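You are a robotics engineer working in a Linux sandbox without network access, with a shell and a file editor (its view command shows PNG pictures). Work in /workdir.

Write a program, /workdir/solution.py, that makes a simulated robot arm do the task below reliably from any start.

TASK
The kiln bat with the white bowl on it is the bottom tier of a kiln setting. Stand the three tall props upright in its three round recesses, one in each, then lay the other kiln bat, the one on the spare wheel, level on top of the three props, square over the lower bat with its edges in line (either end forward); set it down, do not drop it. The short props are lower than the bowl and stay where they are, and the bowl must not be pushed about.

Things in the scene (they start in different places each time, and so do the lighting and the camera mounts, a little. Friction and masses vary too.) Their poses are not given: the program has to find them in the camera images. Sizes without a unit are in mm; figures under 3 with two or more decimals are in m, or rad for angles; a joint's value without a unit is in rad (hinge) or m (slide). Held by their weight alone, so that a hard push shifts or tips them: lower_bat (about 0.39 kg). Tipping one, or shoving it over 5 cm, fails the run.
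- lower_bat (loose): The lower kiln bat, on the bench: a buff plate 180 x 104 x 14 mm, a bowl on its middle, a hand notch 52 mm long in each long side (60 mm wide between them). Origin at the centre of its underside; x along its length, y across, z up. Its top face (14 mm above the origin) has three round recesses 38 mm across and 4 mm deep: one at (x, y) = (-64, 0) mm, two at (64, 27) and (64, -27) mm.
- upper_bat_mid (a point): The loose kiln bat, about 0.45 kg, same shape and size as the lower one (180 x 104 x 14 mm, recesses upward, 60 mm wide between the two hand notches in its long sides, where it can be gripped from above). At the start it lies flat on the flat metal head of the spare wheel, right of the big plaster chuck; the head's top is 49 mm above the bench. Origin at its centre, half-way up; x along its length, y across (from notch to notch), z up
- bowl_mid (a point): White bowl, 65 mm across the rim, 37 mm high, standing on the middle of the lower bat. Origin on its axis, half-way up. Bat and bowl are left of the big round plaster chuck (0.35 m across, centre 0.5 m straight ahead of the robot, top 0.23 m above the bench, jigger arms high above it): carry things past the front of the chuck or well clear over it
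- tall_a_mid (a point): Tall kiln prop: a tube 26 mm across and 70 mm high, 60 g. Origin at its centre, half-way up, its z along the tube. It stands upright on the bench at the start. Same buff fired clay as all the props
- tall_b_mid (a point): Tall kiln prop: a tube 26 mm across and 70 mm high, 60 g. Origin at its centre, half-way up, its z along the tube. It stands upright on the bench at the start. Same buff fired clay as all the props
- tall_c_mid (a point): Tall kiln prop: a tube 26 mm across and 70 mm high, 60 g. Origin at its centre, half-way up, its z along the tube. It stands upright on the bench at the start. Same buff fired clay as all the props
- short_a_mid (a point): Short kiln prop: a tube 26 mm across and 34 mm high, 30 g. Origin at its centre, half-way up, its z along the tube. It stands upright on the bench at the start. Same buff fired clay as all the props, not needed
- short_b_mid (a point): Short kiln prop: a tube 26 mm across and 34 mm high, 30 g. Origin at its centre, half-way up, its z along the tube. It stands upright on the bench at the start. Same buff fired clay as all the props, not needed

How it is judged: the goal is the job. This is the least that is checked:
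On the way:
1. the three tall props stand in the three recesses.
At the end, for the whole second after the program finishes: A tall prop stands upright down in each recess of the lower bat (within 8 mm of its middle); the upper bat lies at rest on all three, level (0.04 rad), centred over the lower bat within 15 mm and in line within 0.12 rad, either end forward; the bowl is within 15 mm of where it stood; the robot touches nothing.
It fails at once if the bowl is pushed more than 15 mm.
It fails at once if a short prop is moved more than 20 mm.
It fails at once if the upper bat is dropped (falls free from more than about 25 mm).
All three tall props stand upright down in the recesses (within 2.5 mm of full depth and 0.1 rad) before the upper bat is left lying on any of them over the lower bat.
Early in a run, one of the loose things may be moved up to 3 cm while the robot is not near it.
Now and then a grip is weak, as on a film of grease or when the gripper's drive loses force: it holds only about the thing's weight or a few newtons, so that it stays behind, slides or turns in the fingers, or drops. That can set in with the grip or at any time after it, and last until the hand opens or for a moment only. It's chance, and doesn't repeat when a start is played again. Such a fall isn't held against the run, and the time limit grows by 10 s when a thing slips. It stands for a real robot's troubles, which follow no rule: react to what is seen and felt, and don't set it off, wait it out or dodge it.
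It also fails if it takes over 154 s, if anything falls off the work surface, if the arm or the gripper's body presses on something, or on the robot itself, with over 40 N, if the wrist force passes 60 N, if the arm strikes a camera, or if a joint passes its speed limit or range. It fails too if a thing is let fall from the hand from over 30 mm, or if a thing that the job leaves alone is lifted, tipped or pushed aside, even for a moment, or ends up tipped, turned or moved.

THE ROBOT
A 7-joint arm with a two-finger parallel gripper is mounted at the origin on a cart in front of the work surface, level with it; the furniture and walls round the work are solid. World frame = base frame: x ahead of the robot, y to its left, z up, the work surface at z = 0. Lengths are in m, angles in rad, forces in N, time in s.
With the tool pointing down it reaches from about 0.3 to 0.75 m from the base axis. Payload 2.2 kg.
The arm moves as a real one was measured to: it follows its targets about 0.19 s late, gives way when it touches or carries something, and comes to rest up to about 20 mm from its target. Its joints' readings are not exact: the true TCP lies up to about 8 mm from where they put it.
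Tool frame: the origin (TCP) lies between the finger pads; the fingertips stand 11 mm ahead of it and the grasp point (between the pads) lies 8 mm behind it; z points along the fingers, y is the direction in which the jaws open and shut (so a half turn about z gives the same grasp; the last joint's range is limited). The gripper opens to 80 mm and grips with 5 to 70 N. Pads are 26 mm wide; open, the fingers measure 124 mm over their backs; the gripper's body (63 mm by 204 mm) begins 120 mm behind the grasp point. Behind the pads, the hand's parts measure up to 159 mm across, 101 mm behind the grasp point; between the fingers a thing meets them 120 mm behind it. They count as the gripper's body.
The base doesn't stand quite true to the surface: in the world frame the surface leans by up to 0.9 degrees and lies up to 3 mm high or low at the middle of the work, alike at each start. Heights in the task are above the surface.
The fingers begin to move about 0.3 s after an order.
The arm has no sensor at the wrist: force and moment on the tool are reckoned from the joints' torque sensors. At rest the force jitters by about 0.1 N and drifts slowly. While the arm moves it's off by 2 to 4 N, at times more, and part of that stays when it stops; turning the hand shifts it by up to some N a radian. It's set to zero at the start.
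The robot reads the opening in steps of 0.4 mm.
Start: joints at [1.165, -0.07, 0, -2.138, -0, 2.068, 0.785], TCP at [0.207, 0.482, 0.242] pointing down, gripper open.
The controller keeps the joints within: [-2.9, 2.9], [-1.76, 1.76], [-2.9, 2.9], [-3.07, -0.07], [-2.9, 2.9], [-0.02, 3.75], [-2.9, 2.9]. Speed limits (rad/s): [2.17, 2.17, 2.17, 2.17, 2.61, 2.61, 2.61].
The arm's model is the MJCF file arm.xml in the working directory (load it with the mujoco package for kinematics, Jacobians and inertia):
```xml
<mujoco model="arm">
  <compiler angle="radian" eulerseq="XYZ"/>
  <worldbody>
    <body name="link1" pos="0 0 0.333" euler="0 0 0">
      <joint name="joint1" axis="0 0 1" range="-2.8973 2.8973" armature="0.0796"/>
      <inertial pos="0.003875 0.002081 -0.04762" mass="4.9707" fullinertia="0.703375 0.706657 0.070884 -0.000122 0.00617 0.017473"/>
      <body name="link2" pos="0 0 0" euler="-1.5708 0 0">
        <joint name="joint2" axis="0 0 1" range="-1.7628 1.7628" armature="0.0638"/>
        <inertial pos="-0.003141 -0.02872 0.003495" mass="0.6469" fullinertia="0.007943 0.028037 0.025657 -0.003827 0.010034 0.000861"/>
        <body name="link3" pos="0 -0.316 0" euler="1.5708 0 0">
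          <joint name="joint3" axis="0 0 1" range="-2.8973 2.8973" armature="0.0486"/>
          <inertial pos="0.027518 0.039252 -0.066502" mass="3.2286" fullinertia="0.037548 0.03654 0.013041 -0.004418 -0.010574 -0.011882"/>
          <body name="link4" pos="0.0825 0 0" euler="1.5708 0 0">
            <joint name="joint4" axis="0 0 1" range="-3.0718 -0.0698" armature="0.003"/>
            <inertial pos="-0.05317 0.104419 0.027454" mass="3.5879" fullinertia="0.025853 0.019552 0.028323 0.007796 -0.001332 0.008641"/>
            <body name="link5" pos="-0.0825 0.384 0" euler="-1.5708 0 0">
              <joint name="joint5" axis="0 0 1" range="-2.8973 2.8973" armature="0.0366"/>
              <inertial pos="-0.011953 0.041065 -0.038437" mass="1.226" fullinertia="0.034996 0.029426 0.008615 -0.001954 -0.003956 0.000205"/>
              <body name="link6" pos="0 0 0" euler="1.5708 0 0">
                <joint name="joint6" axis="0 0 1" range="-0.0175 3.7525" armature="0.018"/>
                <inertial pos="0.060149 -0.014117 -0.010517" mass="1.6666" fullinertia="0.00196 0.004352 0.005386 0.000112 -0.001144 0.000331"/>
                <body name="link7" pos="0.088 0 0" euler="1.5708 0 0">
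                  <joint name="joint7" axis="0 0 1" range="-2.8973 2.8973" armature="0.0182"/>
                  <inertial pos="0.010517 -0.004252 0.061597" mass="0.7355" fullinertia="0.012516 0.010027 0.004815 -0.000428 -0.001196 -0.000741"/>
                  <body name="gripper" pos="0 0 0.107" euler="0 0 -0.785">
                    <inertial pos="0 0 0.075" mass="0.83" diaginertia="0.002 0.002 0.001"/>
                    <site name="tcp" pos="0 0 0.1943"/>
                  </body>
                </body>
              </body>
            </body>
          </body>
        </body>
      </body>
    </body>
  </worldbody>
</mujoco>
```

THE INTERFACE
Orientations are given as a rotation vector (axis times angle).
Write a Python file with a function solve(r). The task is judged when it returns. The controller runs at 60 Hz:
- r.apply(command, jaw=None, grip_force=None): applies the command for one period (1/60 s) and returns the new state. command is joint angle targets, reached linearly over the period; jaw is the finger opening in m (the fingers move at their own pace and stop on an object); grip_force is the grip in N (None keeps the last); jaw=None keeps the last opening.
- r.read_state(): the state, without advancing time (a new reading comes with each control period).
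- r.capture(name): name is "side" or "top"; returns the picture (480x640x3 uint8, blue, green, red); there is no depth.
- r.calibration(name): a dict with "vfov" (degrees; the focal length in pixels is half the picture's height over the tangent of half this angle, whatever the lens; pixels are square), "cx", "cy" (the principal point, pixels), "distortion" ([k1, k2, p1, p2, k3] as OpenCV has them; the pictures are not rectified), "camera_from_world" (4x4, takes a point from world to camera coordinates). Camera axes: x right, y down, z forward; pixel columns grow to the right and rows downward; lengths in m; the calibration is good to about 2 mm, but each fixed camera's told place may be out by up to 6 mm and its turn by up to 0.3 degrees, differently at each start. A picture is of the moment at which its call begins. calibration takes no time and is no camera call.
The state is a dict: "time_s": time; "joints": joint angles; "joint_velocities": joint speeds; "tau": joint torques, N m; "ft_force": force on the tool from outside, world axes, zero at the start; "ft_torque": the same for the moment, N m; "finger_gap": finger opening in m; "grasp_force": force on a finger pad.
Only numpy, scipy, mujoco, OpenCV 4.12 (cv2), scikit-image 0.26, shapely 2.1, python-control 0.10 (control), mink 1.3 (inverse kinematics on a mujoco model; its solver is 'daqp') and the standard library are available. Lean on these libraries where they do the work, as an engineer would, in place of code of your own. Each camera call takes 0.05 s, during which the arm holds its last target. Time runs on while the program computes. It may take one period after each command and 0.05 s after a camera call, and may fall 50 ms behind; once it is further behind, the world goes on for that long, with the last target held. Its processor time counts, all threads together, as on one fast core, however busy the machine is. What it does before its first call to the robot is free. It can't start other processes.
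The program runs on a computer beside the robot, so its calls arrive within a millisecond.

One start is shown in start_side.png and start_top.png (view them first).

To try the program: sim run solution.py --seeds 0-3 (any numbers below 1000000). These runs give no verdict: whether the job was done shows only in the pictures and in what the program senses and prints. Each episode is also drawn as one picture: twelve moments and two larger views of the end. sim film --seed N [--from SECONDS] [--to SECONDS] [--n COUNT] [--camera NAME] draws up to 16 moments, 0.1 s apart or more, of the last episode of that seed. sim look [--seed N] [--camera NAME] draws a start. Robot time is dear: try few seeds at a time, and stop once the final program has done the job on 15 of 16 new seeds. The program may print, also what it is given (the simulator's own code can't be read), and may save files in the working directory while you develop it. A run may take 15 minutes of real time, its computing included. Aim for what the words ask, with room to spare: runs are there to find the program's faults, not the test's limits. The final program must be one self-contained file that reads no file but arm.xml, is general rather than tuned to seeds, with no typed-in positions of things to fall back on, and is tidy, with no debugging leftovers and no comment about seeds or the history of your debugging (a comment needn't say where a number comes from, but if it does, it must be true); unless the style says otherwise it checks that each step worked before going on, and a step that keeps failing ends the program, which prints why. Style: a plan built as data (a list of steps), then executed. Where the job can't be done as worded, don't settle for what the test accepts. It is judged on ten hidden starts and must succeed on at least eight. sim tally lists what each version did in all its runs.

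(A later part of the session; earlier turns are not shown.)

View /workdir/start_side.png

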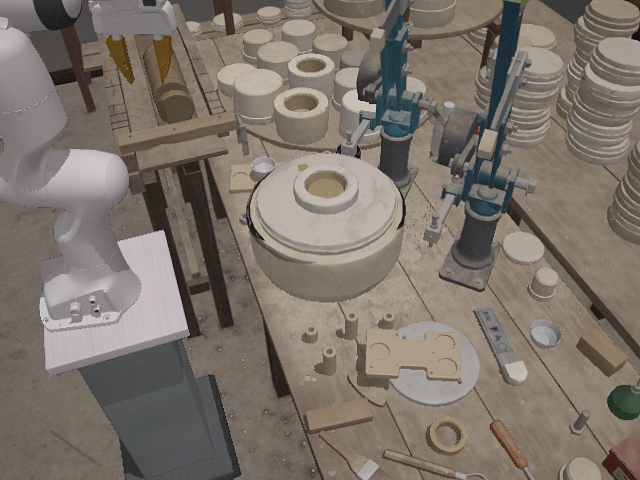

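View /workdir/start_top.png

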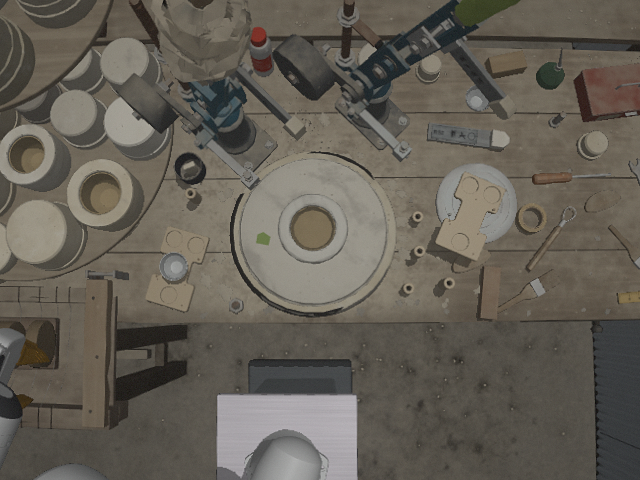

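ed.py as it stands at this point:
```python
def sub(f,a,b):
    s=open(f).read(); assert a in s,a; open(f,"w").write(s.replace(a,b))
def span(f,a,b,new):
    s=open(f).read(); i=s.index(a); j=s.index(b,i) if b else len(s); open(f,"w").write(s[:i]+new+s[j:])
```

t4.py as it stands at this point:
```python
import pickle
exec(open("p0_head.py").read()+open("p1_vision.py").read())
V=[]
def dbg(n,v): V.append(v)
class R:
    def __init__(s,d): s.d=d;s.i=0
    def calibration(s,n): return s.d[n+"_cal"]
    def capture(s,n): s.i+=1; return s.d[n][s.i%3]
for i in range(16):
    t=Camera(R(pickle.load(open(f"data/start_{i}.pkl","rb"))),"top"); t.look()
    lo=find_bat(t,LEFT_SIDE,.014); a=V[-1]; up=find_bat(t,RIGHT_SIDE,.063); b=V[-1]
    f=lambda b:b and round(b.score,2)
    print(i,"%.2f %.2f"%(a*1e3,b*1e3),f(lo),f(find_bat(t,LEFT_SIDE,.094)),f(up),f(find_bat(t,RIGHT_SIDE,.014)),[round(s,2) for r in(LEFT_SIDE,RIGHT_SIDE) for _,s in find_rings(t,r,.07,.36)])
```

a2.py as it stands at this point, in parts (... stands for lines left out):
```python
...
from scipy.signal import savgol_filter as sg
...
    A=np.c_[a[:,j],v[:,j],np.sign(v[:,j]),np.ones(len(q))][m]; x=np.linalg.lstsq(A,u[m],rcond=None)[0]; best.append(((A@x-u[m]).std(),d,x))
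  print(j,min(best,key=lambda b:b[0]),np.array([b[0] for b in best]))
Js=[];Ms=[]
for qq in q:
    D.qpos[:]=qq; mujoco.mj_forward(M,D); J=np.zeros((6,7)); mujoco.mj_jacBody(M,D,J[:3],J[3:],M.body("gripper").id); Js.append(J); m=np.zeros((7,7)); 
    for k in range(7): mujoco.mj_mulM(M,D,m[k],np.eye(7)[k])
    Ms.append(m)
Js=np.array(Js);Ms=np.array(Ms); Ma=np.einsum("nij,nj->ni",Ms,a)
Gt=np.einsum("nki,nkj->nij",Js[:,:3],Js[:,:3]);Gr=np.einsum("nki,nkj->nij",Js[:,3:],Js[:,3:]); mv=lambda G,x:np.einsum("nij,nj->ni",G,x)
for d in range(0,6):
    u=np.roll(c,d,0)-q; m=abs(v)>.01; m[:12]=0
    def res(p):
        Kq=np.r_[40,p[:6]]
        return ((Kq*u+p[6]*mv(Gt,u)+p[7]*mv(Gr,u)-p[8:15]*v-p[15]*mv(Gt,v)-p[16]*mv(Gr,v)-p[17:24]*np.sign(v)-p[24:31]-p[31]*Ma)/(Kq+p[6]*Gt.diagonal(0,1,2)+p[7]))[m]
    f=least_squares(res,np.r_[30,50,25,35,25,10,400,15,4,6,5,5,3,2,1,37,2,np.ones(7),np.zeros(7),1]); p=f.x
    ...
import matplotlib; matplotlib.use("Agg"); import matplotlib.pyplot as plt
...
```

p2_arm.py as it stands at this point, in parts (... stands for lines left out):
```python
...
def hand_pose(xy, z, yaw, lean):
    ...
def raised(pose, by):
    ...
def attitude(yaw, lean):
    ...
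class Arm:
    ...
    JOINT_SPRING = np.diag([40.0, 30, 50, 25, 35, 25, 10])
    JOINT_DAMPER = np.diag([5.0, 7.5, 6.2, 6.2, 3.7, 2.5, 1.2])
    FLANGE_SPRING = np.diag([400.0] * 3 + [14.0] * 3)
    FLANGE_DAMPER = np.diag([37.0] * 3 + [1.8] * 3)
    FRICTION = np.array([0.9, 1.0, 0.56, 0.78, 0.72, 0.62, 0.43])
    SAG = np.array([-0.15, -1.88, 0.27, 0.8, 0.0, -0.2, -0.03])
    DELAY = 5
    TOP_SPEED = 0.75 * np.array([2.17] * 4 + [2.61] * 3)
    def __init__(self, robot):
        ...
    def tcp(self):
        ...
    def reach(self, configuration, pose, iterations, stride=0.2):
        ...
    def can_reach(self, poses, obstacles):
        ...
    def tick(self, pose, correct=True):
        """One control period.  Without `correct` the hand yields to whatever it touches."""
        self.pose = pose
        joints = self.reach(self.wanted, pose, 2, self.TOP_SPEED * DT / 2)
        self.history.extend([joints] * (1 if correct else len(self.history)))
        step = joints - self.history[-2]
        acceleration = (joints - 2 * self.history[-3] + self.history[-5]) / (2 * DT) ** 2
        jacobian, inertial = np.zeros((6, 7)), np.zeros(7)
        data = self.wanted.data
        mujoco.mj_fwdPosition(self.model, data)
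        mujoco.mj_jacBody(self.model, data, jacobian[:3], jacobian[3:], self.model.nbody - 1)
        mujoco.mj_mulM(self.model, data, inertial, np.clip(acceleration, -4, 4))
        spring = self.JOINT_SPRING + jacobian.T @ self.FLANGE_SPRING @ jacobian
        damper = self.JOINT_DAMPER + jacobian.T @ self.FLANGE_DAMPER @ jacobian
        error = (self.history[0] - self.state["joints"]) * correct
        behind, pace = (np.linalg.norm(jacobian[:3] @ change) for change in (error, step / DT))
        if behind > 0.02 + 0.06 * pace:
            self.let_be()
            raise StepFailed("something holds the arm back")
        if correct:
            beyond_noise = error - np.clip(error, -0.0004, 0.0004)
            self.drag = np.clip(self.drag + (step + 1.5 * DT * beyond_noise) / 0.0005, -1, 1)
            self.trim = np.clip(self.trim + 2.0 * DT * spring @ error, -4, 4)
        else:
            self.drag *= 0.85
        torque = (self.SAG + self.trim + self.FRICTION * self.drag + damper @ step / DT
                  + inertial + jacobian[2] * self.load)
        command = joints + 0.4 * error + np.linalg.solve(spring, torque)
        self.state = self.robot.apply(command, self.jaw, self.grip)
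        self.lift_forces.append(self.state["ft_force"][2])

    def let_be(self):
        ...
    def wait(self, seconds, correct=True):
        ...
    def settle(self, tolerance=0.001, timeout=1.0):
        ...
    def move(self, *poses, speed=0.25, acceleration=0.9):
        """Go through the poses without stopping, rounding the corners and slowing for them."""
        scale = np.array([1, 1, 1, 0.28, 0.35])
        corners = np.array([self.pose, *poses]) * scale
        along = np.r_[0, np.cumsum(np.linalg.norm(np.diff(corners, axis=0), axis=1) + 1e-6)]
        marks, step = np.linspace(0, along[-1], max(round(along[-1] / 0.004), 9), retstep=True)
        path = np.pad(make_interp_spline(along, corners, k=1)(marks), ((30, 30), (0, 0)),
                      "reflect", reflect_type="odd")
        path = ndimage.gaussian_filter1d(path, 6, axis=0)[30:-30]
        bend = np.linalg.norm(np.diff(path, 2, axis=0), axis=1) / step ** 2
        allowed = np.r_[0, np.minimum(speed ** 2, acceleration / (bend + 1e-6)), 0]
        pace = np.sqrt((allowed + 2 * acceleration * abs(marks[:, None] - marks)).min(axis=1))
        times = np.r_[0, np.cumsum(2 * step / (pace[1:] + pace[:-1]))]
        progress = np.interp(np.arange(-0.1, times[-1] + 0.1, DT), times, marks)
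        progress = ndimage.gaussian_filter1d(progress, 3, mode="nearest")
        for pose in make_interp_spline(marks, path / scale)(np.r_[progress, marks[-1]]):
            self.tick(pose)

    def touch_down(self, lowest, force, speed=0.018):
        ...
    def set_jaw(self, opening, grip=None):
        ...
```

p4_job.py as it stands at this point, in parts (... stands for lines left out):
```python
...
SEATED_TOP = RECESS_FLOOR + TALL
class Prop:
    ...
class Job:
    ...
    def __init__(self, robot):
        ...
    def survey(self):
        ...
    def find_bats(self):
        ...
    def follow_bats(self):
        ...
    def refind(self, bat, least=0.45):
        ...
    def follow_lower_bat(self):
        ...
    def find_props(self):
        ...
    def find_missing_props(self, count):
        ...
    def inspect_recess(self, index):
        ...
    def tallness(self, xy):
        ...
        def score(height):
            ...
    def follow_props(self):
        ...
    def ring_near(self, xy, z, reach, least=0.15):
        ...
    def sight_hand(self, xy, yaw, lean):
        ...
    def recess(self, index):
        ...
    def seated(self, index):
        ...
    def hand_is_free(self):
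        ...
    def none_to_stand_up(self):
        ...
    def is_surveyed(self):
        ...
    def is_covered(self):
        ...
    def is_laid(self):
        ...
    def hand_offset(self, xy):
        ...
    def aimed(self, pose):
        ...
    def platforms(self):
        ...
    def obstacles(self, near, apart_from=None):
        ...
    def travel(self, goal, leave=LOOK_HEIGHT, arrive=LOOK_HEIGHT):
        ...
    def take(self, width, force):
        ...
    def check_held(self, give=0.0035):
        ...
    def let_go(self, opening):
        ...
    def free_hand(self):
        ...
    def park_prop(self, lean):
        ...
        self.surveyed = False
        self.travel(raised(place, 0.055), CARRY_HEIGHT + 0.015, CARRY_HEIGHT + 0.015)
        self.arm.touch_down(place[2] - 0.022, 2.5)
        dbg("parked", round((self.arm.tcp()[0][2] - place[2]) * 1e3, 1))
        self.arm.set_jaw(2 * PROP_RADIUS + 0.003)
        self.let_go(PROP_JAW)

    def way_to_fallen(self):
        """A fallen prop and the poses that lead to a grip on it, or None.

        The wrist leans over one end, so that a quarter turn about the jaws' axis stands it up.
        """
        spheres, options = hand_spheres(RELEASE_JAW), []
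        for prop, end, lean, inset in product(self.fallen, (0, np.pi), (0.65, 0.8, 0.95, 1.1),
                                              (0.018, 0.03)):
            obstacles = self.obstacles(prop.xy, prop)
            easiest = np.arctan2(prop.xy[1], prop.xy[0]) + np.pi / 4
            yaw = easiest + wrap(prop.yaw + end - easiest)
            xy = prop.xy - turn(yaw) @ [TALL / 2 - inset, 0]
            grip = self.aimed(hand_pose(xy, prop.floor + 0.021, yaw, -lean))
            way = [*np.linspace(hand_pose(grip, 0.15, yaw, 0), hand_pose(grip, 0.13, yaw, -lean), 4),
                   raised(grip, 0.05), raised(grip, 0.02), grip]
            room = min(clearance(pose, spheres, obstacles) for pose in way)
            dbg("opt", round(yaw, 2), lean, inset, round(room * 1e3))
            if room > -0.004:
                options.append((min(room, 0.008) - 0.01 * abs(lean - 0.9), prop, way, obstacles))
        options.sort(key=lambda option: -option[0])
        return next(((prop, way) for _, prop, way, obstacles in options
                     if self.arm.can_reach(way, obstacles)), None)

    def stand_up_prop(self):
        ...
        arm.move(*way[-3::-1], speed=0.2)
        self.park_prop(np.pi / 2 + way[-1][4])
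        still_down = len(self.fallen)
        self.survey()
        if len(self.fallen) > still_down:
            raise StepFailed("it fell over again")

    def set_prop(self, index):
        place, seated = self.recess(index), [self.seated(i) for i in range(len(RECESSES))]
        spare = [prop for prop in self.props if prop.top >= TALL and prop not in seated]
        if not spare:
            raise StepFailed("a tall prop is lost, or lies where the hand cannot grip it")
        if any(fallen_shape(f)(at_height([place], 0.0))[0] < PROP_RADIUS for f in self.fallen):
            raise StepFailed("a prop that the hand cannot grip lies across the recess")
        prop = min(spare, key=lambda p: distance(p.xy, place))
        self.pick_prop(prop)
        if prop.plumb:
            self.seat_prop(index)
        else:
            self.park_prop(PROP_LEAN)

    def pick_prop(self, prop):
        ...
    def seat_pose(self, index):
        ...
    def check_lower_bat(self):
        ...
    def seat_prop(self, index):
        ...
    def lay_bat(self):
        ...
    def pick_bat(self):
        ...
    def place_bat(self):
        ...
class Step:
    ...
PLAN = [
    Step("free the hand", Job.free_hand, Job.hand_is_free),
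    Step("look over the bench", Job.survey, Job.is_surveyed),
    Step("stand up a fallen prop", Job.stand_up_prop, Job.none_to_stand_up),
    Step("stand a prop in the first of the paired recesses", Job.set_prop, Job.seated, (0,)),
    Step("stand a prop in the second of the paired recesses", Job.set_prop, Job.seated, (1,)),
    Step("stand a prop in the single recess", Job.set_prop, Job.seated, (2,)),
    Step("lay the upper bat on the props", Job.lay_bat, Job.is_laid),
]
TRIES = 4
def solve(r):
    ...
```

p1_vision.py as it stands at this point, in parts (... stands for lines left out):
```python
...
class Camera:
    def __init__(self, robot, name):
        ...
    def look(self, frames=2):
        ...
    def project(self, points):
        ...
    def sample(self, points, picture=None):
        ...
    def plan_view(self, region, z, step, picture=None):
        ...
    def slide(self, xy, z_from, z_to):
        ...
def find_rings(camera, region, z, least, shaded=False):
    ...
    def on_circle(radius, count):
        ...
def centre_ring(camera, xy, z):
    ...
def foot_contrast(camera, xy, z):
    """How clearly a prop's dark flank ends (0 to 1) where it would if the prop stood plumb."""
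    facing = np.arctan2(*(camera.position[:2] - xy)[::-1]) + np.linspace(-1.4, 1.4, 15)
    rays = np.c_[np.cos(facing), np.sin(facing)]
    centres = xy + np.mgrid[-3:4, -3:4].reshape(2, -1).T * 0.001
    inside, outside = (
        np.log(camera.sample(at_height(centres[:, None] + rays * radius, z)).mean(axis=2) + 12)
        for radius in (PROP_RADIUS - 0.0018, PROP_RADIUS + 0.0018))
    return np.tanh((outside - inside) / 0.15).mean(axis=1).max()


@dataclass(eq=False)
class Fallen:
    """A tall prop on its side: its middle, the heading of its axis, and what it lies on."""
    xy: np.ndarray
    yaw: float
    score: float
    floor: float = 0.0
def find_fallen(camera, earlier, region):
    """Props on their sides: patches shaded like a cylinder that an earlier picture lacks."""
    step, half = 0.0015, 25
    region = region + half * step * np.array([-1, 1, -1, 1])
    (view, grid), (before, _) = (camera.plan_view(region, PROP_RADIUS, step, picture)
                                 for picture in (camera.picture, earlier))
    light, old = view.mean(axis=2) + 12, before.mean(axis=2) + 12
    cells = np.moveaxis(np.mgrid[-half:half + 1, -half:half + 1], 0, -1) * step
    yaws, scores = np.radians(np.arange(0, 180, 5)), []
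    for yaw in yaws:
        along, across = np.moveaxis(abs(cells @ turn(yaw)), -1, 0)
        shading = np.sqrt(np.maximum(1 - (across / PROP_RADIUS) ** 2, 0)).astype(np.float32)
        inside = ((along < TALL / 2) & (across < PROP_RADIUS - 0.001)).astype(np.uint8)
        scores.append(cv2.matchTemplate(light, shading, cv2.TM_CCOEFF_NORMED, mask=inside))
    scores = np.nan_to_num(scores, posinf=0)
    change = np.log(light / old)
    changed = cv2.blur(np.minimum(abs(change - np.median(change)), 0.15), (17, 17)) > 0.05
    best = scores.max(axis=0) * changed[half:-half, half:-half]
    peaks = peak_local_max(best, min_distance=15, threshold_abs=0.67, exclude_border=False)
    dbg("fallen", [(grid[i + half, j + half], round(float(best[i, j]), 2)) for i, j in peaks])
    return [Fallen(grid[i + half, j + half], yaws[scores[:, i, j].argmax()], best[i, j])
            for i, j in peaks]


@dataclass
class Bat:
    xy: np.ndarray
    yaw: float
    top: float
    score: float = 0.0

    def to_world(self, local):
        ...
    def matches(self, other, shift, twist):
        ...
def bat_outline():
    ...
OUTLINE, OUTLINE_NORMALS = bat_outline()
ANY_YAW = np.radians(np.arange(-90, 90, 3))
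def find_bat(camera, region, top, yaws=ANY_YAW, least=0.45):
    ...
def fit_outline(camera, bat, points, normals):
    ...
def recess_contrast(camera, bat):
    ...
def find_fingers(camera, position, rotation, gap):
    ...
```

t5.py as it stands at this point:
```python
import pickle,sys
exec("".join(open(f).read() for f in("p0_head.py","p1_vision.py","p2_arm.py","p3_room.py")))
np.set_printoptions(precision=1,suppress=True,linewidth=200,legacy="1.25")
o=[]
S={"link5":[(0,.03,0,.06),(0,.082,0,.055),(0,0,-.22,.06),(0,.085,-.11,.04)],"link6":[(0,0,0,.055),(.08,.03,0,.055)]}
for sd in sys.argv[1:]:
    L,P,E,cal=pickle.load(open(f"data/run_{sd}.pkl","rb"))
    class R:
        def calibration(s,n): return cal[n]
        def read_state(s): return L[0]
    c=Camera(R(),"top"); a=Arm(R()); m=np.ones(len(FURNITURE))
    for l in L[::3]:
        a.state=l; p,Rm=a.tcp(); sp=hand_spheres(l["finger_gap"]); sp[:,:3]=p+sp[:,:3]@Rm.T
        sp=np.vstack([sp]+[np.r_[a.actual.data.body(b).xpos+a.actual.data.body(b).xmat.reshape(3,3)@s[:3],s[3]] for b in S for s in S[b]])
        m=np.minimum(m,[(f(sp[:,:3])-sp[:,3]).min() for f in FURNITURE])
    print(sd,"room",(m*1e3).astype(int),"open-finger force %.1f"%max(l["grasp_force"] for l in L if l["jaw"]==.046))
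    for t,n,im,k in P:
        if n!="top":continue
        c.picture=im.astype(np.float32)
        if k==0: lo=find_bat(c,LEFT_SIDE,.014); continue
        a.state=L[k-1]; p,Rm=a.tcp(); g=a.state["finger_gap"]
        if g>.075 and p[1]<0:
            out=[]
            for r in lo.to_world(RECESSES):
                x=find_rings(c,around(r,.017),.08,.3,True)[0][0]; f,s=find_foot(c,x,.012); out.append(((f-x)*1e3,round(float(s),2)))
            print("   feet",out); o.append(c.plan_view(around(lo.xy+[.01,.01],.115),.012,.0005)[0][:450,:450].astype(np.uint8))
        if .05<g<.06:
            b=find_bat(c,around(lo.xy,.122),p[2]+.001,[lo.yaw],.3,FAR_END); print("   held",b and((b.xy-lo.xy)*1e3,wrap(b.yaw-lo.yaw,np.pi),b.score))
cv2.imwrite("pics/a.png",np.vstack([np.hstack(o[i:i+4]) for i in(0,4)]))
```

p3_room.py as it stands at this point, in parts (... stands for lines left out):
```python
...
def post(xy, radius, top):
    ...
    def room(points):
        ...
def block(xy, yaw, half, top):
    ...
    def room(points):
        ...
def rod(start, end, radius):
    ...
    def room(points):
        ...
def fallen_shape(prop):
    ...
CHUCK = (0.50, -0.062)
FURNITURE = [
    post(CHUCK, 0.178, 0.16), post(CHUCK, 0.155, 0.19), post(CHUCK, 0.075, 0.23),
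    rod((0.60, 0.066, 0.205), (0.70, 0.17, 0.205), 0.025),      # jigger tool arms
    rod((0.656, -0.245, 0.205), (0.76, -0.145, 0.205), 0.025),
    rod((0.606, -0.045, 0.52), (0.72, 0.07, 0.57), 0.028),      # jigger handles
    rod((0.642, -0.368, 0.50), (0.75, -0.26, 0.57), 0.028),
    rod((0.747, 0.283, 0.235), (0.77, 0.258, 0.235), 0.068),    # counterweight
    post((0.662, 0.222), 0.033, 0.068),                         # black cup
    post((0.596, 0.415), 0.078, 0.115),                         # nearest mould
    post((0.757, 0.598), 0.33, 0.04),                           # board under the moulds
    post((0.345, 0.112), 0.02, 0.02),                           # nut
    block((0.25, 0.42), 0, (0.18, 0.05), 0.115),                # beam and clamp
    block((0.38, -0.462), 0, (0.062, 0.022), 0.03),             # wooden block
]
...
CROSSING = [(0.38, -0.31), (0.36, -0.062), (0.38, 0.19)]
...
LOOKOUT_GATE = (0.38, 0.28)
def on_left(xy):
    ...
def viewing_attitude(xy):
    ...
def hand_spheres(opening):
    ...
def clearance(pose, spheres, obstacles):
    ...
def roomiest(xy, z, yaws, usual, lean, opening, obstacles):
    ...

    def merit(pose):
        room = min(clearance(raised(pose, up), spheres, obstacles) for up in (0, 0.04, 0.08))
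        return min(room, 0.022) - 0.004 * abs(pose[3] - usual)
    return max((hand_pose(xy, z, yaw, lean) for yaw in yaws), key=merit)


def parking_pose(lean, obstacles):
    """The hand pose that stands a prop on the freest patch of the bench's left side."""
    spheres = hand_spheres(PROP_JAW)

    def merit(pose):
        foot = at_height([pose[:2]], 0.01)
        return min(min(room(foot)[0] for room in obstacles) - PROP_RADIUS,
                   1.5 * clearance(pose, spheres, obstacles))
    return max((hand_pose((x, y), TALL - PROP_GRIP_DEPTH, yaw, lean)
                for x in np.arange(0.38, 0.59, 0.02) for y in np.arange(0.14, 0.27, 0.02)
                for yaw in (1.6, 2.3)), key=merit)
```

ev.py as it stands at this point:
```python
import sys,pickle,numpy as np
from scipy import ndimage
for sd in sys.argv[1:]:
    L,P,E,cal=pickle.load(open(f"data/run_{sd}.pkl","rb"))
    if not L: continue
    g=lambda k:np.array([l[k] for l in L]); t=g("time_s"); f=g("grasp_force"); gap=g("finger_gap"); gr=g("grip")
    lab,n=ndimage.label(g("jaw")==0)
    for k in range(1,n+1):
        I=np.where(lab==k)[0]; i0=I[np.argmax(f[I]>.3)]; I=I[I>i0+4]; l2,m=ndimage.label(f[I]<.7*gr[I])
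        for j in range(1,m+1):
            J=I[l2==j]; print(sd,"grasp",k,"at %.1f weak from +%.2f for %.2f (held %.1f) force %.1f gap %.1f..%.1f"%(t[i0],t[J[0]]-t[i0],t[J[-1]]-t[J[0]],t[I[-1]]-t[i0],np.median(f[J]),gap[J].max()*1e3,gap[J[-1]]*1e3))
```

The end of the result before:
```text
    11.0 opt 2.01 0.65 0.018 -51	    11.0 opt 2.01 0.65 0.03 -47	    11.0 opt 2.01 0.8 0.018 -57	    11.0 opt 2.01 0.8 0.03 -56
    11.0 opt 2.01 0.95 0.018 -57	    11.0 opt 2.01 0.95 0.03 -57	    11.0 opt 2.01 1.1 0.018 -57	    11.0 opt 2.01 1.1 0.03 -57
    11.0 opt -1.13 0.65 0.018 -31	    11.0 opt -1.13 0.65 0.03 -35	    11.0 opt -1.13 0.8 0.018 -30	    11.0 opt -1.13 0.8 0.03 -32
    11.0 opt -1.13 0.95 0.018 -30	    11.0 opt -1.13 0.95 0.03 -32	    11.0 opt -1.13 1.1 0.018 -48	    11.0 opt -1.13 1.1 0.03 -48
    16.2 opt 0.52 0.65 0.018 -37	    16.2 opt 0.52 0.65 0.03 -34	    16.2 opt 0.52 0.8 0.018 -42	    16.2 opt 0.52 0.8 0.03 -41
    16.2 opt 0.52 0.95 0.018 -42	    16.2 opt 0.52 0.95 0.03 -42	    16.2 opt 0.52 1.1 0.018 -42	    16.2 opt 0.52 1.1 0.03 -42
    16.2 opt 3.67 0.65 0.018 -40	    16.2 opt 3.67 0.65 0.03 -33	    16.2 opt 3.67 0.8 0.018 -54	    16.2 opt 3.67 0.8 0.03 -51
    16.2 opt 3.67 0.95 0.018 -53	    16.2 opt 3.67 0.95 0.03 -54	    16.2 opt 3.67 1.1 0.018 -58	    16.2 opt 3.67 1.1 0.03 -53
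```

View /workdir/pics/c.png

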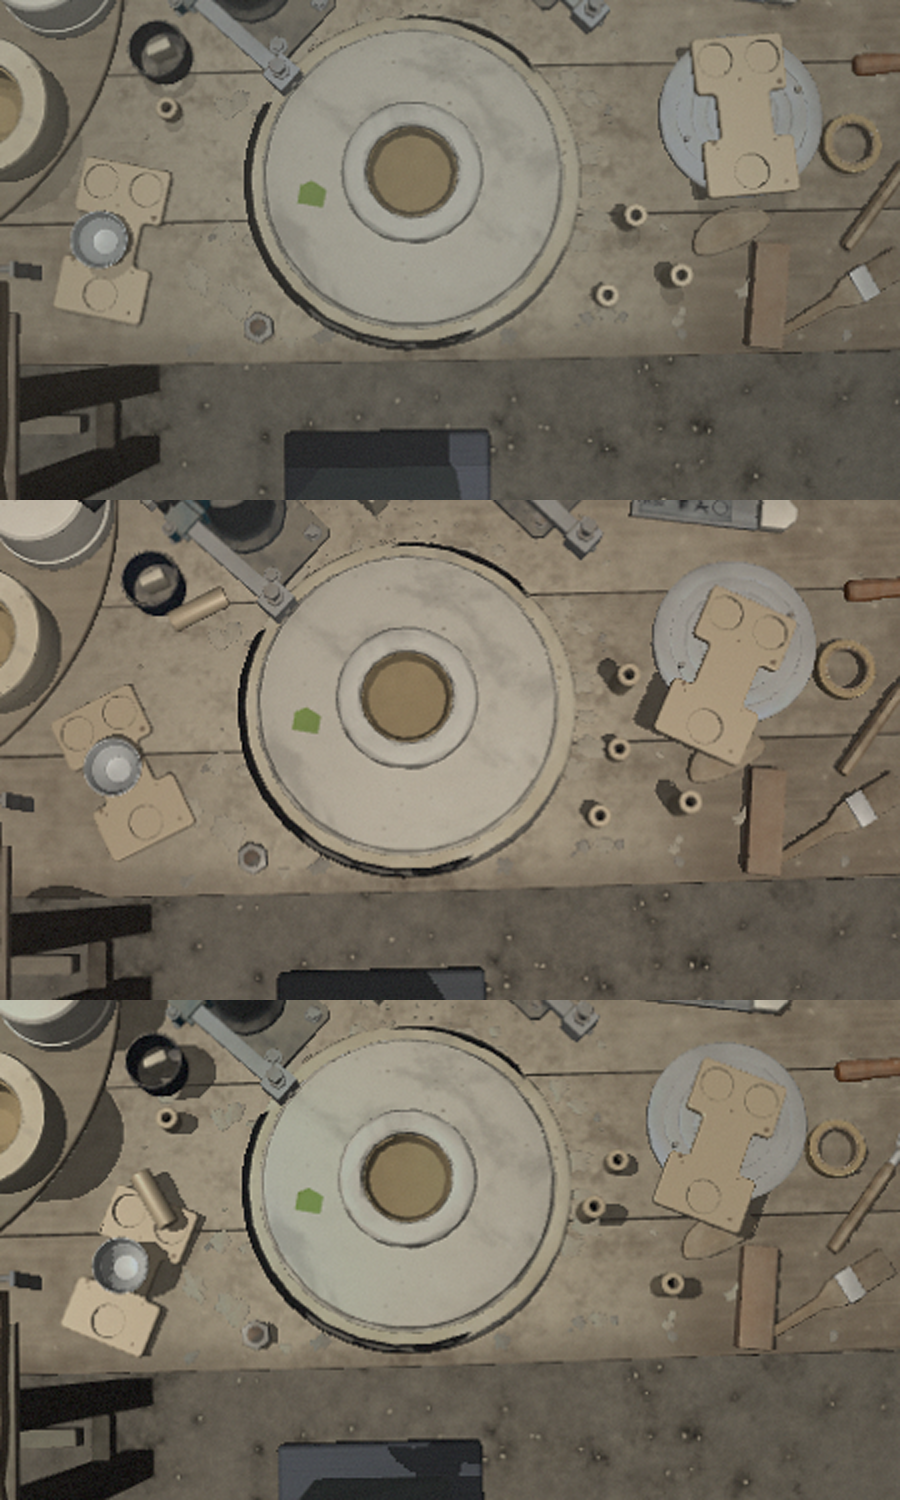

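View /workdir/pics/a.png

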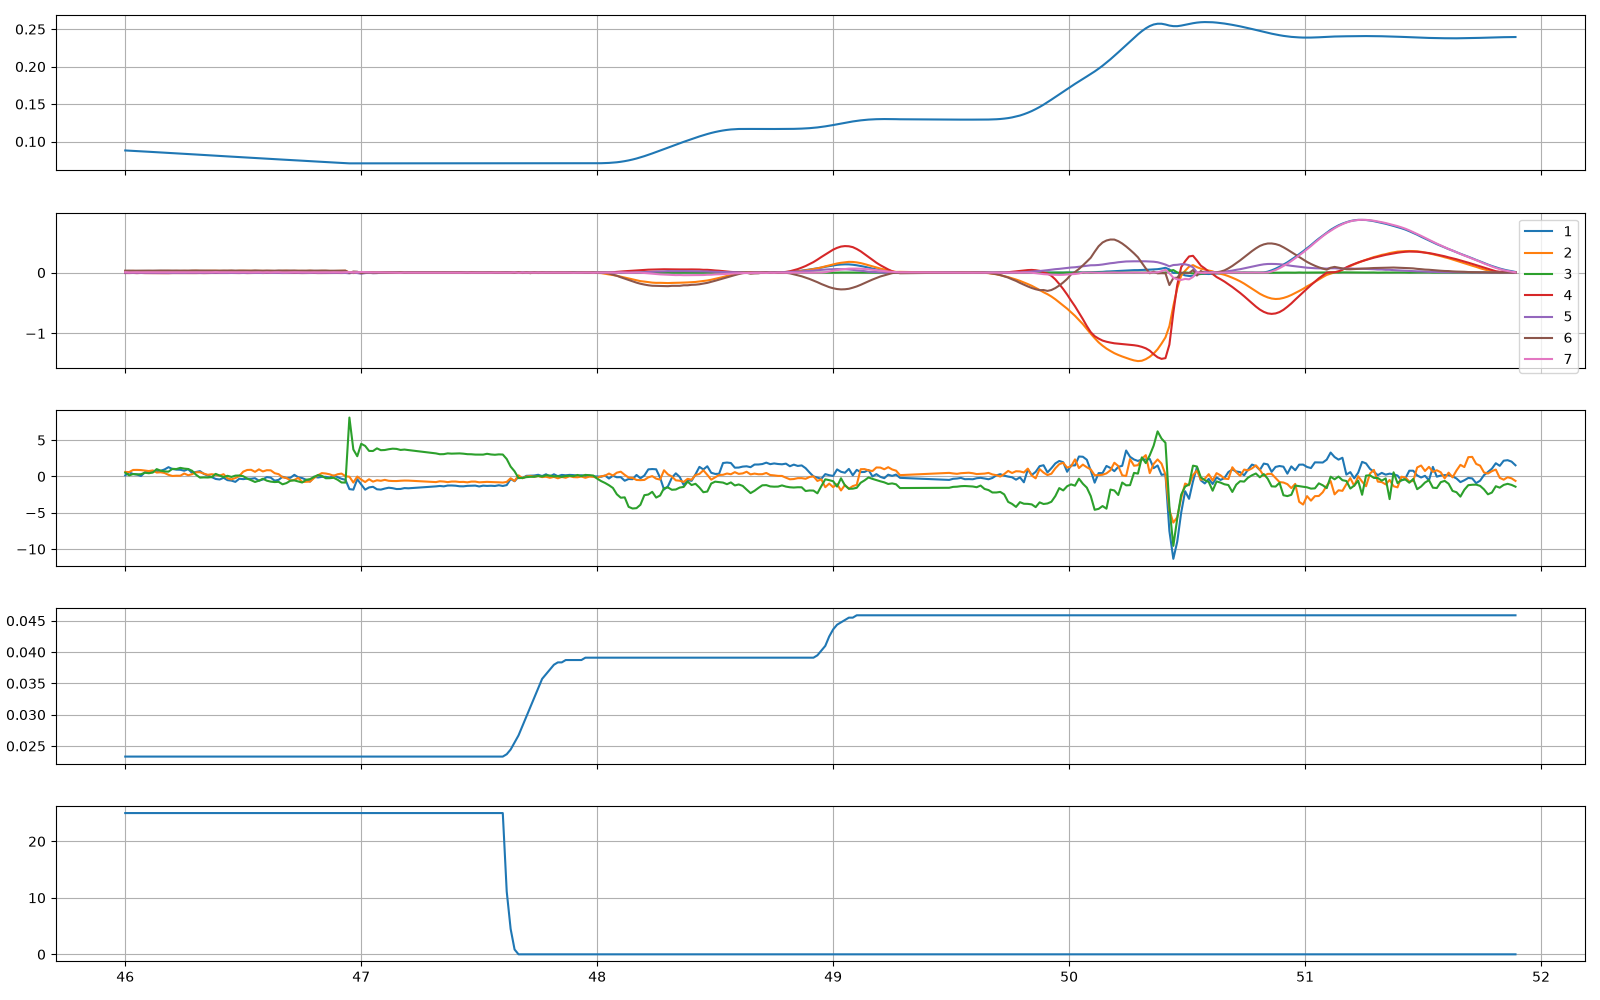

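```bash
cd /workdir; for s in 14 2; do cp data/run_$s.pkl data/run_e$s.pkl; done; cat > a4.py <<'E'
import pickle
exec("".join(open(f).read() for f in("p0_head.py","p1_vision.py","p2_arm.py")))
from scipy.signal import savgol_filter as sg
np.set_printoptions(precision=2,suppress=True,linewidth=200)
M=mujoco.MjModel.from_xml_path("arm.xml");D=mujoco.MjData(M)
L=pickle.load(open("data/run_12.pkl","rb"))[0]
g=lambda k:np.array([l[k] for l in L]); q=g("joints"); c=g("cmd"); v=sg(q,7,3,1,DT,axis=0); a=sg(q,9,3,2,DT,axis=0)
def kin(qq,aa):
    D.qpos[:]=qq; mujoco.mj_fwdPosition(M,D); J=np.zeros((6,7)); mujoco.mj_jacBody(M,D,J[:3],J[3:],8); m=np.zeros(7); mujoco.mj_mulM(M,D,m,aa); return J,D.xpos[8].copy(),D.xmat[8].reshape(3,3).copy(),m
J,X,R,Ma=map(np.array,zip(*map(kin,q,a))); mv=lambda G,x:np.einsum("nij,nj->ni",G,x); JT=J.transpose(0,2,1); m=abs(v)>.03; m[:12]=0
for d in(3,3.5,4,4.5,5):
    cd=ndimage.shift(c,(d,0),order=1,mode="nearest"); u=cd-q; Jc,Xc,Rc,_=map(np.array,zip(*map(kin,cd,a)))
    for name,e in(("lin",mv(J,u)),("pose",np.c_[Xc-X,Rotation.from_matrix(Rc@R.transpose(0,2,1)).as_rotvec()])):
        tq=lambda p:u@Arm.JOINT_SPRING+mv(JT,e*np.repeat(p[:2],3)-mv(J,v)*np.repeat(p[2:4],3))-p[4:11]*v-Ma-p[11:18]*np.sign(v)-p[18:]
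        f=least_squares(lambda p:tq(p)[m],np.ones(25)); print(d,name,"%.3f %.2f"%(f.fun.std(),abs(f.fun).max()),f.x)
E
python a4.py
```

```text
3 lin 0.413 6.52 [246.12   5.48  24.08   0.82   6.5    6.81 -26.26   5.65   3.91   2.92   1.4    0.85   0.9  312.77   0.79   0.69   0.61   0.36  -0.33  -1.41 311.61   0.55  -0.    -0.2   -0.02]
3 pose 0.481 7.69 [ 229.82    5.81   21.58    0.87    6.61    6.76  -27.87    5.82    3.77    2.89    1.37    0.81    0.85 -317.91    0.75    0.71    0.63    0.37   -0.33   -1.26 -319.15    0.3    -0.01   -0.25
   -0.02]
3.5 lin 0.409 6.71 [ 266.55    6.26   25.06    0.87    6.08    6.64  -24.07    5.54    3.65    2.71    1.32    0.85    0.92 -154.      0.81    0.71    0.62    0.38   -0.32   -1.49 -155.16    0.59    0.     -0.19
   -0.02]
3.5 pose 0.483 7.82 [ 247.67    6.47   22.35    0.91    6.2     6.58  -26.18    5.71    3.52    2.69    1.3     0.81    0.87 -308.76    0.76    0.72    0.64    0.38   -0.32   -1.32 -310.      0.34   -0.01   -0.24
   -0.02]
4 lin 0.417 6.89 [286.24   6.97  25.69   0.91   5.67   6.46 -21.99   5.43   3.4    2.51   1.24   0.85   0.93 178.06   0.82   0.72   0.63   0.39  -0.32  -1.56 176.88   0.64   0.    -0.19  -0.02]
4 pose 0.494 7.97 [ 264.43    7.06   22.78    0.93    5.78    6.4   -24.64    5.59    3.26    2.49    1.22    0.81    0.88 -297.25    0.78    0.73    0.65    0.39   -0.32   -1.38 -298.52    0.38   -0.01   -0.24
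   -0.02]
4.5 lin 0.438 7.04 [ 304.62    7.6    25.87    0.93    5.24    6.28  -20.29    5.3     3.13    2.3     1.16    0.84    0.95 -224.62    0.83    0.73    0.64    0.4    -0.31   -1.63 -225.82    0.68    0.     -0.19
   -0.02]
4.5 pose 0.514 8.06 [280.1    7.57  22.81   0.93   5.36   6.2  -23.38   5.46   3.01   2.29   1.14   0.81   0.89 285.89   0.78   0.75   0.65   0.4   -0.31  -1.44 284.58   0.42  -0.01  -0.23  -0.03]
5 lin 0.472 7.16 [ 320.27    8.12   25.53    0.92    4.81    6.09  -19.07    5.17    2.86    2.1     1.08    0.84    0.95 -223.96    0.84    0.75    0.65    0.41   -0.31   -1.69 -225.21    0.71    0.01   -0.18
   -0.03]
5 pose 0.544 8.11 [ 292.92    7.98   22.36    0.91    4.94    6.01  -22.59    5.32    2.75    2.08    1.06    0.8     0.89 -264.85    0.79    0.76    0.66    0.41   -0.31   -1.49 -266.21    0.45   -0.     -0.23
   -0.03]
```

```bash
cd /workdir; python - <<'E'
from ed import *
A="p2_arm.py"; J="p4_job.py"
sub(A,'''        behind, pace = (np.linalg.norm(jacobian[:3] @ change) for change in (error, step / DT))
        if behind > 0.02 + 0.06 * pace:
            self.let_be()
''','''        pace = np.linalg.norm(jacobian[:3] @ self.state["joint_velocities"])
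        if np.linalg.norm(jacobian[:3] @ error) > 0.022 + 0.1 * pace:
            self.let_be()
            self.wait(0.3, correct=False)
''')
sub(A,'''        allowed = np.r_[0, np.minimum(speed ** 2, acceleration / (bend + 1e-6)), 0]
''','''        outward = abs(np.gradient(np.linalg.norm(path[:, :2], axis=1), step))[1:-1]
        speed = np.minimum(speed, self.RADIAL_SPEED / (outward + 1e-6))
        allowed = np.r_[0, np.minimum(speed ** 2, acceleration / (bend + 1e-6)), 0]
''')
sub(A,"    DELAY = 5\n","    DELAY = 5                   # periods\n    RADIAL_SPEED = 0.22         # shoulder and elbow follow badly above this\n")
span(J,"    def way_to_fallen","    def set_prop",'''    def way_to(self, prop, leans, insets):
        """The poses that lead to the roomiest grip on a fallen prop, or None if there is no room.

        The wrist leans over one of its ends, and the fingers grip it an inset from that end.
        """
        spheres, obstacles, options = hand_spheres(RELEASE_JAW), self.obstacles(prop.xy, prop), []
        easiest = np.arctan2(prop.xy[1], prop.xy[0]) + np.pi / 4
        for end, lean, inset in product((0, np.pi), leans, insets):
            yaw = easiest + wrap(prop.yaw + end - easiest)
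            way = approach(self.aimed(lying_grip(prop, yaw, lean, inset)))
            room = min(clearance(pose, spheres, obstacles) for pose in way)
            dbg("opt", round(yaw, 2), lean, inset, round(room * 1e3))
            if room > -0.004:
                options.append((min(room, 0.008) - 0.01 * abs(lean - leans[0]), way))
        options.sort(key=lambda option: -option[0])
        return next((way for _, way in options if self.arm.can_reach(way, obstacles)), None)

    def steep_way(self, prop):
        """A grip from which a quarter turn about the jaws' axis stands the prop up."""
        return self.way_to(prop, (0.85, 1.05, 0.65), (0.018, 0.03))

    def way_to_fallen(self):
        for prop in self.fallen:
            way = self.steep_way(prop) or self.way_to(prop, (0.0, 0.2, 0.4), (0.035, 0.015, 0.055))
            if way:
                return prop, way
        return None

    def pick_fallen(self, way):
        arm = self.arm
        arm.jaw = RELEASE_JAW
        self.travel(way[0], way[0][2])
        arm.move(*way[1:-1])
        arm.settle(timeout=0.5)
        arm.touch_down(way[-1][2] - 0.006, 2.5)
        dbg("floor", way[-1], round((arm.tcp()[0][2] - way[-1][2]) * 1e3, 1))
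        arm.move(raised(arm.pose, TIP_CLEARANCE))
        self.take(2 * PROP_RADIUS, PROP_GRIP)
        arm.move(*way[-3::-1])

    def lay_in_the_open(self, prop, grip):
        """Lay the held prop where there is room for a steep grip; returns the way to that grip."""
        inset = TALL / 2 - ((prop.xy - self.hand_offset(prop.xy) - grip[:2]) @ turn(grip[3]))[0]
        spheres, obstacles = hand_spheres(RELEASE_JAW), self.obstacles(self.lower.xy)

        def room_at(spot):
            axis = at_height(spot.xy + np.outer([-0.03, 0, 0.03], turn(spot.yaw)[:, 0]), 0.01)
            return min(min(room(axis).min() for room in obstacles) - PROP_RADIUS,
                       clearance(lying_grip(spot, spot.yaw, -grip[4], inset), spheres, obstacles),
                       clearance(lying_grip(spot, spot.yaw, 0.75, 0.018), spheres, obstacles))
        spots = [Fallen(np.array([x, y]), yaw) for x, y, yaw in product(
            (0.37, 0.39, 0.42, 0.54, 0.57), np.arange(0.15, 0.28, 0.02), np.arange(-1.5, 0.4, 0.3))]
        for spot in sorted(spots, key=room_at, reverse=True)[:8]:
            way = self.steep_way(spot)
            down = approach(self.aimed(lying_grip(spot, spot.yaw, -grip[4], inset)))
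            dbg("spot", spot, round(room_at(spot) * 1e3), bool(way))
            if room_at(spot) > 0 and way and self.arm.can_reach(down, obstacles):
                self.travel(down[0], down[0][2])
                self.arm.move(*down[1:-1])
                self.arm.touch_down(down[-1][2] - 0.006, 2.5)
                self.let_go(RELEASE_JAW)
                return way
        raise StepFailed("there is no open place to turn it in")

    def stand_up_prop(self):
        prop, way = self.way_to_fallen()
        if not any(on_left(place) == on_left(prop.xy) for place in self.hand_offsets):
            self.sight_hand(prop.xy, *viewing_attitude(prop.xy))
            prop, way = self.way_to_fallen() or (prop, way)
        self.pick_fallen(way)
        self.fallen.remove(prop)
        if abs(way[-1][4]) < 0.5:
            way = self.lay_in_the_open(prop, way[-1])
            self.pick_fallen(way)
        self.park_prop(np.pi / 2 + way[-1][4])
        still_down = len(self.fallen)
        self.survey()
        if len(self.fallen) > still_down:
            raise StepFailed("it fell over again")

''')
sub("p1_vision.py","    score: float\n    floor","    score: float = 0.0\n    floor")
sub("p3_room.py","def parking_pose",'''def lying_grip(prop, yaw, lean, inset):
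    """The hand pose on a fallen prop, with the fingers' lowest corner just off the floor."""
    z = prop.floor + TIP_CLEARANCE + FINGERTIP * np.cos(lean) + 0.013 * np.sin(lean)
    return hand_pose(prop.xy - turn(yaw) @ [TALL / 2 - inset, 0], z, yaw, -lean)


def approach(grip):
    """Poses from an upright hand above a grip down to the grip."""
    leaning = np.linspace(hand_pose(grip, 0.15, grip[3], 0), hand_pose(grip, 0.13, *grip[3:]), 4)
    return [*leaning, raised(grip, 0.05), raised(grip, 0.02), grip]


def parking_pose''')
E
cat > t7.py <<'E'
import pickle,sys,time
exec("".join(open(f).read() for f in("p0_head.py","p1_vision.py","p2_arm.py","p3_room.py","p4_job.py")))
np.set_printoptions(precision=3,suppress=True,linewidth=200,legacy="1.25")
O=[]
def dbg(*a):
    if a[0] in("spot","park","floor"): print("  ",*a)
    if a[0]=="opt": O.append(a[-1])
for sd,t in(("d12",22),("d12",74.5),("d13",15.2),("d13",53.2),("d14",10.8),("d14",48.2),("d2",16.1),("d2",55.1),("e14",11),("e2",16.2)):
    L,P,E,cal=pickle.load(open(f"data/run_{sd}.pkl","rb"))
    class R:
        t=0; n=0; Q=[]
        def calibration(s,n): return cal[n]
        def capture(s,n): return min((p for p in P if p[1]==n),key=lambda p:abs(p[0]-s.t))[2]
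        def read_state(s): return L[0]
        def apply(s,c,jw,g): s.n+=1; s.Q.append(np.r_[j.arm.wanted.q,np.linalg.norm(j.arm.hand_task.compute_error(j.arm.wanted)[:3])]); return dict(L[0],joints=j.arm.history[1],finger_gap=max(jw,.023),grasp_force=g)
    r=R(); j=Job(r); j.survey(); r.t=t; j.survey(); j.hand_offsets={(.5,.2):np.zeros(2),(.5,-.3):np.zeros(2)}; O.clear()
    t0=time.process_time(); w=j.way_to_fallen(); print(sd,t,[(f.xy,f.floor) for f in j.fallen],"%.2f"%(time.process_time()-t0),w and w[1][-1],"" if w else O)
    if w:
        j.survey=lambda:0
        try: j.stand_up_prop()
        except StepFailed as e: print("  ",e)
        Q=np.array(r.Q); print("   time",r.n//60,Q.min(0),Q.max(0))
E
python t7.py
```

```text
d12 22 [(array([0.488, 0.285]), 0.014)] 0.19 None [-55, -43, -86, -84, -13, -8, -30, -30, -54, -54, -11, -10, -10, -10, -10, -10, -6, -11, -10, -5, -12, -10, -10, -10, -11, -10, -11, -10, -10, -12]
d12 74.5 [(array([0.574, 0.304]), 0.0), (array([0.459, 0.264]), 0.014)] 0.39 None [-72, -82, -61, -60, -39, -33, -54, -49, -67, -63, -45, -39, -18, -14, -28, -14, -15, -25, -15, -16, -26, -18, -28, -14, -18, -28, -9, -21, -35, -10, -17, -22, -17, -22, -17, -22, -21, -18, -38, -38, -16, -18, -21, -22, -19, -21, -22, -20, -21, -21, -22, -21, -19, -22, -21, -16, -22, -21, -16, -22]
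d13 15.2 [(array([ 0.355, -0.303]), 0.0)] 0.09 [ 0.338 -0.3    0.019 -0.175 -0.85 ] 
   floor [ 0.338 -0.3    0.019 -0.175 -0.85 ] -5.4
   park [0.4   0.18  0.054 1.6   0.721]
   time 20 [-0.974 -0.635 -0.    -2.844 -0.593  1.467 -2.107  0.   ] [ 1.17   0.399  0.    -1.987  2.167  2.807  0.796  0.002]
d13 53.2 [(array([ 0.355, -0.303]), 0.0)] 0.09 [ 0.338 -0.3    0.019 -0.175 -0.85 ] 
   floor [ 0.338 -0.3    0.019 -0.175 -0.85 ] -5.4
   park [0.4   0.18  0.054 1.6   0.721]
   time 20 [-0.974 -0.635 -0.    -2.844 -0.593  1.467 -2.107  0.   ] [ 1.17   0.399  0.    -1.987  2.167  2.807  0.796  0.002]
d14 10.8 [(array([0.594, 0.21 ]), 0.0)] 0.20 [ 0.582  0.226  0.015 -0.96  -0.2  ] 
   floor [ 0.582  0.226  0.015 -0.96  -0.2  ] -5.3
   spot Fallen(xy=array([0.37, 0.17]), yaw=-0.2999999999999998, score=0.0, floor=0.0) 10 False
   spot Fallen(xy=array([0.57, 0.17]), yaw=-1.5, score=0.0, floor=0.0) 7 True
   floor [ 0.569  0.187  0.019 -1.5   -0.65 ] -5.5
   park [0.52  0.18  0.054 2.3   0.921]
   time 30 [ 0.245 -0.246 -0.796 -2.335 -1.283  1.431 -0.069  0.   ] [ 1.227  0.891  0.    -1.351  0.178  2.525  2.837  0.002]
d14 48.2 [(array([0.594, 0.21 ]), 0.0)] 0.20 [ 0.582  0.226  0.015 -0.96  -0.2  ] 
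   floor [ 0.582  0.226  0.015 -0.96  -0.2  ] -5.3
   spot Fallen(xy=array([0.37, 0.17]), yaw=-0.2999999999999998, score=0.0, floor=0.0) 10 False
   spot Fallen(xy=array([0.37, 0.17]), yaw=-0.5999999999999999, score=0.0, floor=0.0) 4 False
   spot Fallen(xy=array([0.37, 0.17]), yaw=2.220446049250313e-16, score=0.0, floor=0.0) 4 False
   spot Fallen(xy=array([0.37, 0.15]), yaw=-0.8999999999999999, score=0.0, floor=0.0) 3 False
   spot Fallen(xy=array([0.54, 0.17]), yaw=-1.5, score=0.0, floor=0.0) 1 False
   spot Fallen(xy=array([0.37, 0.15]), yaw=-1.2, score=0.0, floor=0.0) 1 False
   spot Fallen(xy=array([0.42, 0.15]), yaw=-0.8999999999999999, score=0.0, floor=0.0) 1 False
   spot Fallen(xy=array([0.37, 0.17]), yaw=-0.8999999999999999, score=0.0, floor=0.0) 1 False
   there is no open place to turn it in
   time 7 [ 0.37  -0.246 -0.    -2.335 -0.346  2.068  0.796  0.   ] [ 1.17   0.514  0.    -1.905  0.002  2.525  2.453  0.   ]
d2 16.1 [(array([0.515, 0.254]), 0.014)] 0.20 [ 0.528  0.269  0.029  4.014 -0.2  ] 
   floor [ 0.528  0.269  0.029  4.014 -0.2  ] -5.3
   spot Fallen(xy=array([0.37, 0.19]), yaw=2.220446049250313e-16, score=0.0, floor=0.0) 16 False
   spot Fallen(xy=array([0.37, 0.17]), yaw=-0.5999999999999999, score=0.0, floor=0.0) 16 False
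   spot Fallen(xy=array([0.39, 0.17]), yaw=-0.2999999999999998, score=0.0, floor=0.0) 13 False
   spot Fallen(xy=array([0.42, 0.15]), yaw=-0.5999999999999999, score=0.0, floor=0.0) 12 False
   spot Fallen(xy=array([0.37, 0.17]), yaw=-0.8999999999999999, score=0.0, floor=0.0) 12 False
   spot Fallen(xy=array([0.39, 0.17]), yaw=-0.5999999999999999, score=0.0, floor=0.0) 11 False
   spot Fallen(xy=array([0.37, 0.17]), yaw=-1.2, score=0.0, floor=0.0) 11 False
   spot Fallen(xy=array([0.37, 0.17]), yaw=-0.2999999999999998, score=0.0, floor=0.0) 10 False
   there is no open place to turn it in
   time 8 [ 0.473 -0.254 -0.    -2.345 -0.092  2.056 -2.756  0.   ] [ 1.17   0.541  0.    -1.829 -0.002  2.251  0.796  0.   ]
d2 55.1 [(array([0.586, 0.216]), 0.0)] 0.19 None [-77, -77, -115, -111, -46, -46, -72, -62, -72, -68, -71, -63, -26, -30, -21, -28, -32, -27, -28, -29, -29, -26, -21, -30, -18, -26, -21, -42, -62, -23]
e14 11 [(array([0.637, 0.183]), 0.0)] 0.19 None [-60, -59, -60, -60, -53, -49, -28, -30, -40, -40, -30, -31, -33, -31, -34, -45, -47, -36, -45, -45, -57, -33, -34, -31, -34, -33, -33, -35, -34, -33]
e2 16.2 [(array([0.517, 0.233]), 0.014)] 0.21 [ 0.517  0.233  0.027  0.524 -0.   ] 
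   floor [ 0.517  0.233  0.027  0.524 -0.   ] -5.3
   spot Fallen(xy=array([0.37, 0.17]), yaw=-1.2, score=0.0, floor=0.0) 11 False
   spot Fallen(xy=array([0.37, 0.19]), yaw=-0.2999999999999998, score=0.0, floor=0.0) 9 False
   spot Fallen(xy=array([0.37, 0.17]), yaw=-0.5999999999999999, score=0.0, floor=0.0) 7 False
   spot Fallen(xy=array([0.37, 0.17]), yaw=-0.8999999999999999, score=0.0, floor=0.0) 7 False
   spot Fallen(xy=array([0.39, 0.17]), yaw=-0.8999999999999999, score=0.0, floor=0.0) 6 False
   spot Fallen(xy=array([0.39, 0.17]), yaw=-0.5999999999999999, score=0.0, floor=0.0) 6 False
   spot Fallen(xy=array([0.39, 0.15]), yaw=-0.8999999999999999, score=0.0, floor=0.0) 4 False
   spot Fallen(xy=array([0.37, 0.19]), yaw=-0.5999999999999999, score=0.0, floor=0.0) 3 False
   there is no open place to turn it in
   time 6 [ 0.424 -0.244 -0.    -2.333 -0.012  2.068  0.594  0.   ] [ 1.17   0.372  0.    -2.13  -0.001  2.567  0.796  0.   ]
```

```bash
cd /workdir; cat > t8.py <<'E'
exec("".join(open(f).read() for f in("p0_head.py","p1_vision.py","p2_arm.py","p3_room.py")))
np.set_printoptions(precision=2,suppress=True,linewidth=200)
class R:
    def read_state(s): return dict(joints=np.array([1.165,-.065,0,-2.138,0,2.068,.785]))
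a=Arm(R())
for xy,yaws in(((.37,.17),(0,-.3,-.6,-.9,-1.2)),((.42,.16),(-.6,-.9)),((.38,-.32),(-.3,0,.4,.8))):
  for yaw in yaws:
    for lean in(.65,.85):
      w=approach(lying_grip(Fallen(np.array(xy),yaw),yaw,lean,.018)); c=mink.Configuration(a.model,a.wanted.q)
      for p in [*np.linspace(a.pose,w[0],15),*w]: q=a.reach(c,p,6)
      x=c.data.body("link6").xpos; print(xy,yaw,lean,q,x,"r %.2f err %.3f room %.2f"%(np.hypot(*x[:2]),np.linalg.norm(a.hand_task.compute_error(c)),min(f(x[None])[0] for f in FURNITURE)))
E
python t8.py
```

```text
(0.37, 0.17) 0 0.65 [ 1.85 -0.95 -1.66 -3.   -2.29  2.    2.84] [0.2  0.09 0.29] r 0.22 err 0.009 room 0.20
(0.37, 0.17) 0 0.85 [ 1.99 -1.2  -1.88 -3.01 -2.61  1.63  2.84] [0.18 0.11 0.25] r 0.21 err 0.049 room 0.21
(0.37, 0.17) -0.3 0.65 [-0.82 -0.77  1.64 -2.96 -0.79  3.35  2.84] [0.19 0.14 0.29] r 0.24 err 0.009 room 0.23
(0.37, 0.17) -0.3 0.85 [-0.67 -0.98  1.85 -3.   -0.42  3.33  2.84] [0.14 0.16 0.26] r 0.21 err 0.012 room 0.25
(0.37, 0.17) -0.6 0.65 [-0.82 -0.57  1.71 -2.86 -0.52  2.97  2.84] [0.19 0.2  0.29] r 0.27 err 0.009 room 0.25
(0.37, 0.17) -0.6 0.85 [-0.73 -0.82  1.89 -2.83 -0.25  2.92  2.84] [0.15 0.23 0.25] r 0.27 err 0.008 room 0.20
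(0.37, 0.17) -0.9 0.65 [-0.88 -0.65  1.85 -2.71 -0.02  2.73  2.69] [0.19 0.25 0.28] r 0.32 err 0.021 room 0.20
(0.37, 0.17) -0.9 0.85 [-0.8  -0.91  1.96 -2.63  0.16  2.61  2.69] [0.16 0.29 0.24] r 0.33 err 0.021 room 0.15
(0.37, 0.17) -1.2 0.65 [-0.74 -1.7   1.76 -2.4   1.19  1.83  2.07] [0.21 0.34 0.25] r 0.40 err 0.004 room 0.13
(0.37, 0.17) -1.2 0.85 [-0.73 -1.7   1.83 -2.32  1.    1.87  2.23] [0.2  0.37 0.21] r 0.42 err 0.004 room 0.10
(0.42, 0.16) -0.6 0.65 [-1.07 -0.59  1.8  -2.76 -0.64  3.03  2.84] [0.24 0.19 0.29] r 0.30 err 0.007 room 0.22
(0.42, 0.16) -0.6 0.85 [-0.93 -0.86  1.9  -2.77 -0.37  3.01  2.84] [0.2  0.22 0.25] r 0.29 err 0.007 room 0.21
(0.42, 0.16) -0.9 0.65 [-1.1  -0.62  1.91 -2.63 -0.19  2.77  2.72] [0.24 0.24 0.28] r 0.34 err 0.023 room 0.21
(0.42, 0.16) -0.9 0.85 [-1.   -0.88  1.98 -2.57 -0.    2.68  2.72] [0.22 0.28 0.25] r 0.35 err 0.022 room 0.16
(0.38, -0.32) -0.3 0.65 [-0.75  0.17  0.   -2.6   2.25  2.78 -1.86] [ 0.26 -0.24  0.31] r 0.35 err 0.000 room 0.18
(0.38, -0.32) -0.3 0.85 [-0.88  0.19  0.   -2.69  2.38  2.49 -2.11] [ 0.21 -0.24  0.28] r 0.32 err 0.000 room 0.21
(0.38, -0.32) 0 0.65 [-0.86  0.19 -0.   -2.58  1.76  2.64 -1.74] [ 0.24 -0.27  0.3 ] r 0.36 err 0.000 room 0.21
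(0.38, -0.32) 0 0.85 [-1.    0.24 -0.   -2.61  1.88  2.4  -1.98] [ 0.19 -0.29  0.28] r 0.35 err 0.000 room 0.24
(0.38, -0.32) 0.4 0.65 [-0.98  0.28  0.   -2.45  1.24  2.45 -1.69] [ 0.23 -0.33  0.3 ] r 0.40 err 0.000 room 0.25
(0.38, -0.32) 0.4 0.85 [-1.1   0.36  0.   -2.42  1.33  2.25 -1.88] [ 0.19 -0.36  0.28] r 0.40 err 0.000 room 0.28
(0.38, -0.32) 0.8 0.65 [-1.02  0.39  0.   -2.24  0.87  2.24 -1.72] [ 0.24 -0.39  0.3 ] r 0.46 err 0.000 room 0.27
(0.38, -0.32) 0.8 0.85 [-1.12  0.5   0.   -2.15  0.93  2.04 -1.84] [ 0.21 -0.43  0.28] r 0.48 err 0.000 room 0.27
```

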